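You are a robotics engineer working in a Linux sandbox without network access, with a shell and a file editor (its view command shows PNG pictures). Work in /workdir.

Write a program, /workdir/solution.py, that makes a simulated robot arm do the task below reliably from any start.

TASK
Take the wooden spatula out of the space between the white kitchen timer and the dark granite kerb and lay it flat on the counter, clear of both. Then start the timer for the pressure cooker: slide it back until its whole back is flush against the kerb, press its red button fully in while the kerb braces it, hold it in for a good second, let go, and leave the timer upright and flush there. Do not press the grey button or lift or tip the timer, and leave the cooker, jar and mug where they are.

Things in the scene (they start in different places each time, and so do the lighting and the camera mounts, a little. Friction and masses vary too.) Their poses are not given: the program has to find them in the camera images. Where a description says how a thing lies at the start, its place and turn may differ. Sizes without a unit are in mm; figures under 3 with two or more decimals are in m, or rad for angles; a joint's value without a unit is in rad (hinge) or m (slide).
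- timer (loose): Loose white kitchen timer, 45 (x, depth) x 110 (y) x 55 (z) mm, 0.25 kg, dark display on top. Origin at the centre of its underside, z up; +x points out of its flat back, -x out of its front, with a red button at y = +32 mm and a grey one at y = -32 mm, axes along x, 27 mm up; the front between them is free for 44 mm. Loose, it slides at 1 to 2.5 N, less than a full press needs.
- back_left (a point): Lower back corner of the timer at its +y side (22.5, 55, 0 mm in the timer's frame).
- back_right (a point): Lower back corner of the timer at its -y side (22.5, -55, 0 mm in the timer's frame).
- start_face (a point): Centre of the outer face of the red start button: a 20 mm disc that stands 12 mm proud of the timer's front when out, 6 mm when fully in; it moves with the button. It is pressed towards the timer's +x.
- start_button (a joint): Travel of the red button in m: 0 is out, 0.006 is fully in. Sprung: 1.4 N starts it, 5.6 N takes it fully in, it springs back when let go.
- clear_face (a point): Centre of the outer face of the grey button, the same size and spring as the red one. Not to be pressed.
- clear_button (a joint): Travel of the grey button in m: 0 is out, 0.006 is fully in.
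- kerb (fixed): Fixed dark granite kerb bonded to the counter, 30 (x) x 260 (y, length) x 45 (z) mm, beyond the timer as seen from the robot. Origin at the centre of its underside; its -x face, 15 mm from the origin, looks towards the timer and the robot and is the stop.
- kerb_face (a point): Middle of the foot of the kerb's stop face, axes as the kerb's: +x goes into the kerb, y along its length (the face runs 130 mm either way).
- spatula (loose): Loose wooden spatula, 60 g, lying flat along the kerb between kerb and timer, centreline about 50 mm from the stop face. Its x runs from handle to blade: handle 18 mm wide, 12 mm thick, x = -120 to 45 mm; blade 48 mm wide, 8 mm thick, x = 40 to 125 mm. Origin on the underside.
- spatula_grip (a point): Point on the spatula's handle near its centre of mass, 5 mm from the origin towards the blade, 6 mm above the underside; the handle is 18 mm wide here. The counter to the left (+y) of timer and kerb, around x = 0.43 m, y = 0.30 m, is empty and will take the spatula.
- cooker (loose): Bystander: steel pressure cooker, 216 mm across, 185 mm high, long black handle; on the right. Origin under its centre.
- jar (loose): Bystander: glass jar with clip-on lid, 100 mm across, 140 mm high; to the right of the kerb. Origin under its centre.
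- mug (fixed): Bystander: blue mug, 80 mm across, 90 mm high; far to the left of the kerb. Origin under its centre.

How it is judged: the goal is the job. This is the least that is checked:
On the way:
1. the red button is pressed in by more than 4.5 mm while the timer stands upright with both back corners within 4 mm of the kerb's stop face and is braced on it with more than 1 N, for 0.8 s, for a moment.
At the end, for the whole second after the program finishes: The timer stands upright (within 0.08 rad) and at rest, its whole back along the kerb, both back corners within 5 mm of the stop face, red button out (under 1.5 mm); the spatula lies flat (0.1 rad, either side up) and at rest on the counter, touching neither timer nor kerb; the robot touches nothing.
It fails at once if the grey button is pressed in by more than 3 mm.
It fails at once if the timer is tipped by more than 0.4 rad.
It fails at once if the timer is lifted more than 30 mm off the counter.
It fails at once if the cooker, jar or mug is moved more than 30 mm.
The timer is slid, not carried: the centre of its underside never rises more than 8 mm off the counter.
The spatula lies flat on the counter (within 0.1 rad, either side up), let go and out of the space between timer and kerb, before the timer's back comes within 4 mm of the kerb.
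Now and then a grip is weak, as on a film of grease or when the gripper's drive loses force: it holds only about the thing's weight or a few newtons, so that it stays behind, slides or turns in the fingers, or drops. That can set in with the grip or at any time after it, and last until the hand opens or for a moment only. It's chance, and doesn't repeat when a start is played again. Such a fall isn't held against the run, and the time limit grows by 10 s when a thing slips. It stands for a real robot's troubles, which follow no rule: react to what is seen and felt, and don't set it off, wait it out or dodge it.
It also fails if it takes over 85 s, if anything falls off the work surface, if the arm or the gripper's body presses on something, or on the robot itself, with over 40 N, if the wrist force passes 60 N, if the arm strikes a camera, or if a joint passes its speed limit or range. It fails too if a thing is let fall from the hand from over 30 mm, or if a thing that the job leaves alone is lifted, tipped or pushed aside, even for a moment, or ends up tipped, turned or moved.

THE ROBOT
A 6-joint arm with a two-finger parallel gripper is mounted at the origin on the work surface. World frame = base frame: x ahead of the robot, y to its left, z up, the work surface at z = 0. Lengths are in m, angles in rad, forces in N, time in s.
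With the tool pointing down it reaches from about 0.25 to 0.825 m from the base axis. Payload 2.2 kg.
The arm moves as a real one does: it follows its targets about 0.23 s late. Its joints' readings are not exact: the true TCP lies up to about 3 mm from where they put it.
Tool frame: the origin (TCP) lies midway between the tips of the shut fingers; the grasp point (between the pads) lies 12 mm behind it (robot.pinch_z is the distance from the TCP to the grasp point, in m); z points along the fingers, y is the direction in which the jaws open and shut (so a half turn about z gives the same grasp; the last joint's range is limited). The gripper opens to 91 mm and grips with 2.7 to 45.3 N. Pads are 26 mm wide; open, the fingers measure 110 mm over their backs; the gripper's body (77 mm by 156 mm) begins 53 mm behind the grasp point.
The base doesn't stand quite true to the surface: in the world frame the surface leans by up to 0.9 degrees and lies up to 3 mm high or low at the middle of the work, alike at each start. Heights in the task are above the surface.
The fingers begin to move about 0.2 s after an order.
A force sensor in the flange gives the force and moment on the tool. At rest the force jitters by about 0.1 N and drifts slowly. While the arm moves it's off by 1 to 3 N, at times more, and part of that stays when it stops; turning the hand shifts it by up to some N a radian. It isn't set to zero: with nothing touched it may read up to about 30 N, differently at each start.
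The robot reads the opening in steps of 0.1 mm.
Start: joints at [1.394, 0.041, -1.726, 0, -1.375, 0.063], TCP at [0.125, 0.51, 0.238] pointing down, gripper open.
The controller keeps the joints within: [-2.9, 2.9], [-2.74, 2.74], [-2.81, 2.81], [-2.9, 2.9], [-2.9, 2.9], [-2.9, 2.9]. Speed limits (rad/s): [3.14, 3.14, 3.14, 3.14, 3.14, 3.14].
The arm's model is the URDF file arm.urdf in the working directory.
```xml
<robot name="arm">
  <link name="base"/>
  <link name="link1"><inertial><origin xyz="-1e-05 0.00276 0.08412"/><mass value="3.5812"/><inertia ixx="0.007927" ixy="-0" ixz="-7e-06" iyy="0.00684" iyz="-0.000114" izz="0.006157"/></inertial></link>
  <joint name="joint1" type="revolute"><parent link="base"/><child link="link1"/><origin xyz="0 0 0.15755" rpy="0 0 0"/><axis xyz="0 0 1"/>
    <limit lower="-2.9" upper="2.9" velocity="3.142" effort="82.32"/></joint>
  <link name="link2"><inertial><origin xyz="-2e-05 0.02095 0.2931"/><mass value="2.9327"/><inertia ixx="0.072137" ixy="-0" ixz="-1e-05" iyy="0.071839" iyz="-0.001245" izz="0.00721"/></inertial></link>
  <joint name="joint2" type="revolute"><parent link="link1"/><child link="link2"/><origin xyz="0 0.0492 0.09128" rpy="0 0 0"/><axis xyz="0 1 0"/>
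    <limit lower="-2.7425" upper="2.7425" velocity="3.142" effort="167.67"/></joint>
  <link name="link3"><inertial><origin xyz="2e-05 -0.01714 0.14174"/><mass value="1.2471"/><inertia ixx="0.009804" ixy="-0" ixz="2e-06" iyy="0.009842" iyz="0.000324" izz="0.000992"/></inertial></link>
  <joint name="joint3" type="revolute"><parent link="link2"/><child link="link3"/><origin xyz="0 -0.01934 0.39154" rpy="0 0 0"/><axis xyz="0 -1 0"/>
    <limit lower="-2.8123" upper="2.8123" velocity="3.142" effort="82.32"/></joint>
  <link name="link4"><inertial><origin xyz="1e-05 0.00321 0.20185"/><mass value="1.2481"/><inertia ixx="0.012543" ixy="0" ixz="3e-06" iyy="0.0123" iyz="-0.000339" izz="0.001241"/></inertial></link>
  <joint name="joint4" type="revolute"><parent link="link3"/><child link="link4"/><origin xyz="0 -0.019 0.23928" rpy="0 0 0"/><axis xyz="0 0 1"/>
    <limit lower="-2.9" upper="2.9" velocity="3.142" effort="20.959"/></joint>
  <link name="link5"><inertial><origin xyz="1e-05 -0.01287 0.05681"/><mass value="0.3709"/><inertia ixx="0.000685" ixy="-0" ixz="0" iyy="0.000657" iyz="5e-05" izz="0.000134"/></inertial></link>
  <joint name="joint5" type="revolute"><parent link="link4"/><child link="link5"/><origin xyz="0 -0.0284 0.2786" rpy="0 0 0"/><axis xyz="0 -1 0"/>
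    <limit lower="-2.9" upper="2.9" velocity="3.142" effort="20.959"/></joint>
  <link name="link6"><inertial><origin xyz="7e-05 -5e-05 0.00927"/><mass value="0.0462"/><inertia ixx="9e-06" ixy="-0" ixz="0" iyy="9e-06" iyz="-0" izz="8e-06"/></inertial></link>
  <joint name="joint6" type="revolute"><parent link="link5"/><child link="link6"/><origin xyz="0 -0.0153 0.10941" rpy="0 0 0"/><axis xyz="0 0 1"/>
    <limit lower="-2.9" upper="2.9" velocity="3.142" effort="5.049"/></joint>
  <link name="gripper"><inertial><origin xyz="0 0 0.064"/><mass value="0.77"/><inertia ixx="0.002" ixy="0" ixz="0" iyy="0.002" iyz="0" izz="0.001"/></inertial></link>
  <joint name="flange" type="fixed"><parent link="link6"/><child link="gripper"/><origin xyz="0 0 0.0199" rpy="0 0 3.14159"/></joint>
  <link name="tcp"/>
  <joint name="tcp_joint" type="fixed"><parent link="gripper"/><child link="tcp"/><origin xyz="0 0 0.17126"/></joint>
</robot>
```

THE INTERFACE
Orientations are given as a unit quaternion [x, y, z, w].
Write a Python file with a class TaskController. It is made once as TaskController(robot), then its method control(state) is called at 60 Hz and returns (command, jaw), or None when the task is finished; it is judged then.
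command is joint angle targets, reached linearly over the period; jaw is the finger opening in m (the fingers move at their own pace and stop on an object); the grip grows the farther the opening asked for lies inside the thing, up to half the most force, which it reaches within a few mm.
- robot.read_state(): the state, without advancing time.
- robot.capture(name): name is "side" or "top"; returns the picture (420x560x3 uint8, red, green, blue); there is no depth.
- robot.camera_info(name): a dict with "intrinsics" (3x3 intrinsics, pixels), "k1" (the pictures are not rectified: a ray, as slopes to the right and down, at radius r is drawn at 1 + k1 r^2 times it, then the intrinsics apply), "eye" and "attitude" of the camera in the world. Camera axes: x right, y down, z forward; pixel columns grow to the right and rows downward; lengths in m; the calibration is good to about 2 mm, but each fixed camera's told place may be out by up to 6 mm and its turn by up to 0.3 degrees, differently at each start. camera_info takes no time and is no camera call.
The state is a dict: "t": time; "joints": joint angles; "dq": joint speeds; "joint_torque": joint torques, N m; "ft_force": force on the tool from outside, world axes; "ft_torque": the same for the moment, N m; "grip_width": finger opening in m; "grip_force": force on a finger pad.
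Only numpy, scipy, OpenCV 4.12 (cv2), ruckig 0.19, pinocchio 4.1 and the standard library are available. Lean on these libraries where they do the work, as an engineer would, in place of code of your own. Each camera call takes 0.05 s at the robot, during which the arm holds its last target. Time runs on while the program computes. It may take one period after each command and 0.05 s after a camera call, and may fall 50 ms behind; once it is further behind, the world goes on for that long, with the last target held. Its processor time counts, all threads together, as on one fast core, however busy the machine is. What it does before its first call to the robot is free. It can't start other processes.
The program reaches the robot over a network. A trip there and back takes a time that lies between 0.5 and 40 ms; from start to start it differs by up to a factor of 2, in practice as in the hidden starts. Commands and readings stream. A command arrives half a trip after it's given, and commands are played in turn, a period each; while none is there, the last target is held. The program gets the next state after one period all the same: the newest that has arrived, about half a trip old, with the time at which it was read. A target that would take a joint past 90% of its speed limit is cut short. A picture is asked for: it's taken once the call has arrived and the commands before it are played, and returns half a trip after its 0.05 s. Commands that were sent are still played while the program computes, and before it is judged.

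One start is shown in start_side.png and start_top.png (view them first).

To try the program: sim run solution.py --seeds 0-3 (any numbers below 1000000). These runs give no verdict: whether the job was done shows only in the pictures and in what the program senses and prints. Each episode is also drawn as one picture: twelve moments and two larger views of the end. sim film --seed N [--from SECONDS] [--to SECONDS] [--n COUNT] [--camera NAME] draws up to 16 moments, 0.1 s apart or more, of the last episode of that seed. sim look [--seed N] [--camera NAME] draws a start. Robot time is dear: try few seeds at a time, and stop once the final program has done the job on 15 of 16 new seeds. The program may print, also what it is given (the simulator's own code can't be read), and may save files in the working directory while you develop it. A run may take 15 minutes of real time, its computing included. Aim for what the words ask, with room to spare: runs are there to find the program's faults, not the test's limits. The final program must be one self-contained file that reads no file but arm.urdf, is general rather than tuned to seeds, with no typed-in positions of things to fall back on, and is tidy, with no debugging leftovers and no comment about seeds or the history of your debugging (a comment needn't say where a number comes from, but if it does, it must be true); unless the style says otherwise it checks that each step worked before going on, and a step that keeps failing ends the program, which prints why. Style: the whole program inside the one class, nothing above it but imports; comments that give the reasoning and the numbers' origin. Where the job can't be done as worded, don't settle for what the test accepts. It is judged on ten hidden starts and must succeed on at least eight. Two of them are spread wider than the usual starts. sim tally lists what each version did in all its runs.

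View /workdir/start_side.png

View /workdir/start_top.png

```bash
cd /workdir; ls -la; cat arm.urdf; sim --help; sim run --help; sim look --help; sim film --help; nproc; python -V
```

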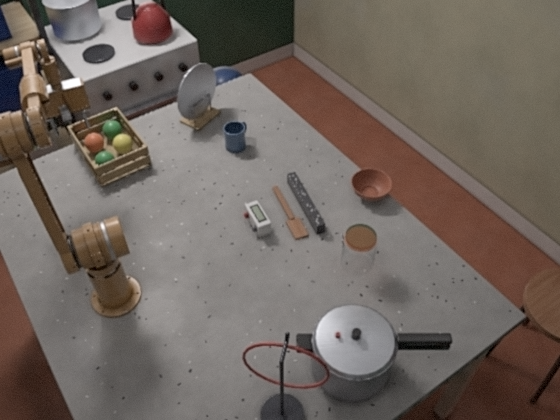

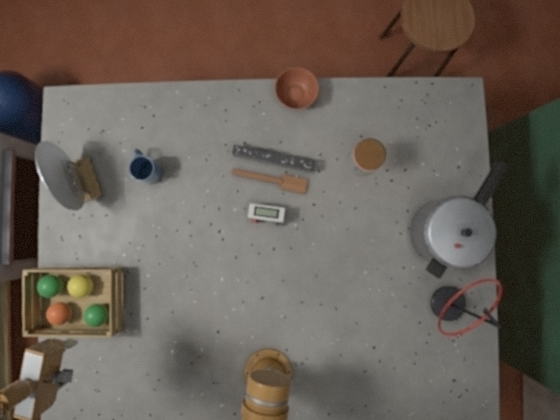

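```text
total 624
drwxr-xr-x  3 agent agent   4096 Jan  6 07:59 .
drwxr-xr-x 23 root  root    4096 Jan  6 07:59 ..
-rw-r--r--  1 agent agent   3023 Jan  1  1970 arm.urdf
drwxr-xr-x  2 agent agent   4096 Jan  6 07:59 pics
-rw-r--r--  1 agent agent 328422 Jan  1  1970 start_side.png
-rw-r--r--  1 agent agent 288816 Jan  1  1970 start_top.png
<robot name="arm">
  <link name="base"/>
  <link name="link1"><inertial><origin xyz="-1e-05 0.00276 0.08412"/><mass value="3.5812"/><inertia ixx="0.007927" ixy="-0" ixz="-7e-06" iyy="0.00684" iyz="-0.000114" izz="0.006157"/></inertial></link>
  <joint name="joint1" type="revolute"><parent link="base"/><child link="link1"/><origin xyz="0 0 0.15755" rpy="0 0 0"/><axis xyz="0 0 1"/>
    <limit lower="-2.9" upper="2.9" velocity="3.142" effort="82.32"/></joint>
  <link name="link2"><inertial><origin xyz="-2e-05 0.02095 0.2931"/><mass value="2.9327"/><inertia ixx="0.072137" ixy="-0" ixz="-1e-05" iyy="0.071839" iyz="-0.001245" izz="0.00721"/></inertial></link>
  <joint name="joint2" type="revolute"><parent link="link1"/><child link="link2"/><origin xyz="0 0.0492 0.09128" rpy="0 0 0"/><axis xyz="0 1 0"/>
    <limit lower="-2.7425" upper="2.7425" velocity="3.142" effort="167.67"/></joint>
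  <link name="link3"><inertial><origin xyz="2e-05 -0.01714 0.14174"/><mass value="1.2471"/><inertia ixx="0.009804" ixy="-0" ixz="2e-06" iyy="0.009842" iyz="0.000324" izz="0.000992"/></inertial></link>
  <joint name="joint3" type="revolute"><parent link="link2"/><child link="link3"/><origin xyz="0 -0.01934 0.39154" rpy="0 0 0"/><axis xyz="0 -1 0"/>
    <limit lower="-2.8123" upper="2.8123" velocity="3.142" effort="82.32"/></joint>
  <link name="link4"><inertial><origin xyz="1e-05 0.00321 0.20185"/><mass value="1.2481"/><inertia ixx="0.012543" ixy="0" ixz="3e-06" iyy="0.0123" iyz="-0.000339" izz="0.001241"/></inertial></link>
  <joint name="joint4" type="revolute"><parent link="link3"/><child link="link4"/><origin xyz="0 -0.019 0.23928" rpy="0 0 0"/><axis xyz="0 0 1"/>
    <limit lower="-2.9" upper="2.9" velocity="3.142" effort="20.959"/></joint>
  <link name="link5"><inertial><origin xyz="1e-05 -0.01287 0.05681"/><mass value="0.3709"/><inertia ixx="0.000685" ixy="-0" ixz="0" iyy="0.000657" iyz="5e-05" izz="0.000134"/></inertial></link>
  <joint name="joint5" type="revolute"><parent link="link4"/><child link="link5"/><origin xyz="0 -0.0284 0.2786" rpy="0 0 0"/><axis xyz="0 -1 0"/>
    <limit lower="-2.9" upper="2.9" velocity="3.142" effort="20.959"/></joint>
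  <link name="link6"><inertial><origin xyz="7e-05 -5e-05 0.00927"/><mass value="0.0462"/><inertia ixx="9e-06" ixy="-0" ixz="0" iyy="9e-06" iyz="-0" izz="8e-06"/></inertial></link>
  <joint name="joint6" type="revolute"><parent link="link5"/><child link="link6"/><origin xyz="0 -0.0153 0.10941" rpy="0 0 0"/><axis xyz="0 0 1"/>
    <limit lower="-2.9" upper="2.9" velocity="3.142" effort="5.049"/></joint>
  <link name="gripper"><inertial><origin xyz="0 0 0.064"/><mass value="0.77"/><inertia ixx="0.002" ixy="0" ixz="0" iyy="0.002" iyz="0" izz="0.001"/></inertial></link>
  <joint name="flange" type="fixed"><parent link="link6"/><child link="gripper"/><origin xyz="0 0 0.0199" rpy="0 0 3.14159"/></joint>
  <link name="tcp"/>
  <joint name="tcp_joint" type="fixed"><parent link="gripper"/><child link="tcp"/><origin xyz="0 0 0.17126"/></joint>
</robot>usage: sim [-h] {run,look,film,tally} ...

positional arguments:
  {run,look,film,tally}

options:
  -h, --help            show this help message and exit
usage: sim run [-h] [--seeds SEEDS] [--film] program

positional arguments:
  program

options:
  -h, --help     show this help message and exit
  --seeds SEEDS
  --film
usage: sim look [-h] [--seed SEED] [--camera CAMERA]

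options:
  -h, --help       show this help message and exit
  --seed SEED
  --camera CAMERA
usage: sim film [-h] [--seed SEED] [--from START] [--to STOP] [--n N]
                [--camera CAMERA]

options:
  -h, --help       show this help message and exit
  --seed SEED
  --from START
  --to STOP
  --n N
  --camera CAMERA
4
Python 3.13.15
```

```bash
cd /workdir; for s in 0 1 2; do sim look --seed $s; done; sim look --seed 3 --camera top; ls -la pics; sim tally
```

```text
picture: /workdir/pics/look_1.png
picture: /workdir/pics/look_2.png
picture: /workdir/pics/look_3.png
picture: /workdir/pics/look_4.png
total 1248
drwxr-xr-x 2 agent agent   4096 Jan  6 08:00 .
drwxr-xr-x 3 agent agent   4096 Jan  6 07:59 ..
-rw-r--r-- 1 agent agent 324956 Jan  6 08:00 look_1.png
-rw-r--r-- 1 agent agent 318135 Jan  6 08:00 look_2.png
-rw-r--r-- 1 agent agent 323695 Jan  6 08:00 look_3.png
-rw-r--r-- 1 agent agent 294651 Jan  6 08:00 look_4.png
no runs yet
```

```bash
cd /workdir; mkdir -p data; cat > probe.py <<'E'
import numpy as np, pickle, time, os
class TaskController:
    def __init__(s, robot):
        s.r=robot
        d={}
        for c in ("top","side"):
            d[c]=[robot.capture(c) for _ in range(3)]
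            d[c+"_info"]=robot.camera_info(c)
        d["state"]=robot.read_state()
        print(d["top_info"],d["side_info"],d["state"],robot.pinch_z,[a for a in dir(robot) if a[0]!='_'])
        pickle.dump(d,open("data/p_%d.pkl"%(time.time()*1000),"wb"))
    def control(s,state):
        return None
E
sim run probe.py --seeds 0-3; ls data; sim tally
```

```bash
cd /workdir; for s in 4 5 6 7 8 9 10 11 12 13 14 15; do sim look --seed $s --camera top; done >/dev/null; python -c "
import cv2,numpy as np
im=[cv2.imread(f'pics/look_{i}.png') for i in range(5,17)]
print(im[0].shape)
cv2.imwrite('m.png',np.vstack([np.hstack(im[i*3:i*3+3]) for i in range(4)]))"
```

View /workdir/m.png

```text
seed 0: ran (1.62 s)
  peaks (forces smoothed over 0.04 s; joint_speed as a share of its limit): {'wrist_N': 0.02, 'joint_speed': 0.0}
  printed:
    {'intrinsics': array([[380.24279706,   0.        , 284.40039873],
           [  0.        , 380.24279706, 199.26637851],
           [  0.        ,   0.        ,   1.        ]]), 'k1': -0.07366426383697738, 'eye': array([ 0.46267171, -0.06616883,  1.18859535]), 'attitude': array([-0.70409787,  0.7091271 , -0.02840069,  0.02404869])} {'intrinsics': array([[548.3539376 ,   0.        , 280.38897062],
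           [  0.        , 548.3539376 , 219.14935895],
           [  0.        ,   0.        ,   1.        ]]), 'k1': -0.09159336505020625, 'eye': array([-0.08239797, -1.03899456,  1.35813201]), 'attitude': array([ 0.89766785, -0.26334495,  0.10121932, -0.33852108])} {'t': 0.325, 'joints': array([ 1.39359321e+00,  4.15890432e-02, -1.72709210e+00,  1.31457592e-04,
           -1.37457683e+00,  6.26100044e-02]), 'dq': array([ 0.00323208,  0.0006201 ,  0.00078415,  0.00057025,  0.00063592,
           -0.00013368]), 'joint_torque': array([-5.80537051e-02, -1.36708545e+01,  1.87488741e+01, -4.53156131e-01,
           -1.87247300e-02, -4.68680117e-03]), 'ft_force': array([  5.04437791,   9.86868784, -16.21677068]), 'ft_torque': array([ 0.24864435, -0.31351416, -0.10488979]), 'grip_force': 0.0, 'grip_width': 0.091361} 0.0115 ['PlanningError', 'camera_info', 'capture', 'pinch_z', 'read_state']
seed 1: ran (1.65 s)
  peaks (forces smoothed over 0.04 s; joint_speed as a share of its limit): {'wrist_N': 0.02, 'joint_speed': 0.0}
  printed:
    {'intrinsics': array([[380.24279706,   0.        , 284.40039873],
           [  0.        , 380.24279706, 199.26637851],
           [  0.        ,   0.        ,   1.        ]]), 'k1': -0.07366426383697738, 'eye': array([ 0.44524953, -0.05551702,  1.20968432]), 'attitude': array([-0.69935638,  0.71353826, -0.03045798,  0.02891567])} {'intrinsics': array([[548.3539376 ,   0.        , 280.38897062],
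           [  0.        , 548.3539376 , 219.14935895],
           [  0.        ,   0.        ,   1.        ]]), 'k1': -0.09159336505020625, 'eye': array([-0.08277402, -1.02461152,  1.37249797]), 'attitude': array([ 0.89396433, -0.28021501,  0.09466759, -0.33666805])} {'t': 0.35, 'joints': array([ 1.39357838e+00,  4.15916176e-02, -1.72705058e+00,  1.30810684e-04,
           -1.37457091e+00,  6.26005177e-02]), 'dq': array([-0.00050066,  0.00011495, -0.00359732, -0.00026392, -0.00125139,
           -0.00071988]), 'joint_torque': array([-6.30221665e-02, -1.36629661e+01,  1.88588085e+01, -4.66085375e-01,
           -2.33371621e-02,  3.44800521e-03]), 'ft_force': array([ 1.3622376 , -9.14458592, -3.95098779]), 'ft_torque': array([-0.10971637,  0.01918687, -0.08645116]), 'grip_force': 0.0, 'grip_width': 0.091361} 0.0115 ['PlanningError', 'camera_info', 'capture', 'pinch_z', 'read_state']
seed 2: ran (1.63 s)
  peaks (forces smoothed over 0.04 s; joint_speed as a share of its limit): {'wrist_N': 0.02, 'joint_speed': 0.0}
  printed:
    {'intrinsics': array([[380.24279706,   0.        , 284.40039873],
           [  0.        , 380.24279706, 199.26637851],
           [  0.        ,   0.        ,   1.        ]]), 'k1': -0.07366426383697738, 'eye': array([ 0.45669983, -0.03854195,  1.21488439]), 'attitude': array([ 0.7120615 , -0.70084909,  0.03825665, -0.01775981])} {'intrinsics': array([[548.3539376 ,   0.        , 280.38897062],
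           [  0.        , 548.3539376 , 219.14935895],
           [  0.        ,   0.        ,   1.        ]]), 'k1': -0.09159336505020625, 'eye': array([-0.08641402, -1.02059844,  1.39425433]), 'attitude': array([ 0.89771169, -0.27239709,  0.10445002, -0.33015715])} {'t': 0.3333, 'joints': array([ 1.39360469e+00,  4.16316827e-02, -1.72704610e+00,  1.11939409e-04,
           -1.37456082e+00,  6.25777289e-02]), 'dq': array([-1.65948880e-03,  2.15312094e-04, -1.57566780e-03, -1.28438764e-03,
            6.14059020e-04, -9.74119751e-05]), 'joint_torque': array([-5.24939829e-02, -1.36653554e+01,  1.87860196e+01, -4.66694283e-01,
           -1.74721023e-02,  8.14741974e-03]), 'ft_force': array([ -0.19157911,  -3.63256621, -14.10649532]), 'ft_torque': array([ 0.0885002 ,  0.20419491, -0.04941885]), 'grip_force': 0.0, 'grip_width': 0.091361} 0.0115 ['PlanningError', 'camera_info', 'capture', 'pinch_z', 'read_state']
seed 3: ran (1.63 s)
  peaks (forces smoothed over 0.04 s; joint_speed as a share of its limit): {'wrist_N': 0.02, 'joint_speed': 0.0}
  printed:
    {'intrinsics': array([[380.24279706,   0.        , 284.40039873],
           [  0.        , 380.24279706, 199.26637851],
           [  0.        ,   0.        ,   1.        ]]), 'k1': -0.07366426383697738, 'eye': array([ 0.46973319, -0.05533675,  1.21580606]), 'attitude': array([ 0.7150604 , -0.69862437,  0.01533828, -0.01942545])} {'intrinsics': array([[548.3539376 ,   0.        , 280.38897062],
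           [  0.        , 548.3539376 , 219.14935895],
           [  0.        ,   0.        ,   1.        ]]), 'k1': -0.09159336505020625, 'eye': array([-0.10284879, -1.01513761,  1.3588192 ]), 'attitude': array([ 0.89643228, -0.27069698,  0.10586369, -0.33455222])} {'t': 0.3333, 'joints': array([ 1.39357076e+00,  4.15806932e-02, -1.72709006e+00,  1.02552497e-04,
           -1.37460187e+00,  6.26018910e-02]), 'dq': array([ 3.14006331e-04,  4.73594019e-04, -1.05190675e-03,  1.11936973e-03,
           -3.25143483e-05, -4.93730987e-04]), 'joint_torque': array([-5.11305563e-02, -1.36650580e+01,  1.87771162e+01, -4.47376895e-01,
           -3.86756469e-03,  4.63926667e-03]), 'ft_force': array([4.53470541, 0.0665396 , 0.60796323]), 'ft_torque': array([ 0.01042265, -0.03765726, -0.03540562]), 'grip_force': 0.0, 'grip_width': 0.091361} 0.0115 ['PlanningError', 'camera_info', 'capture', 'pinch_z', 'read_state']
4 run
p_1799222419116.pkl
p_1799222419485.pkl
p_1799222419515.pkl
p_1799222420172.pkl
version 1, probe.py: 4 runs, on seeds 0-3; peak wrist force 0 N, highest fall 0 mm, largest shift of a thing to be left alone 0 mm
The program as it stands hasn't run.
```

```text
(420, 560, 3)
```

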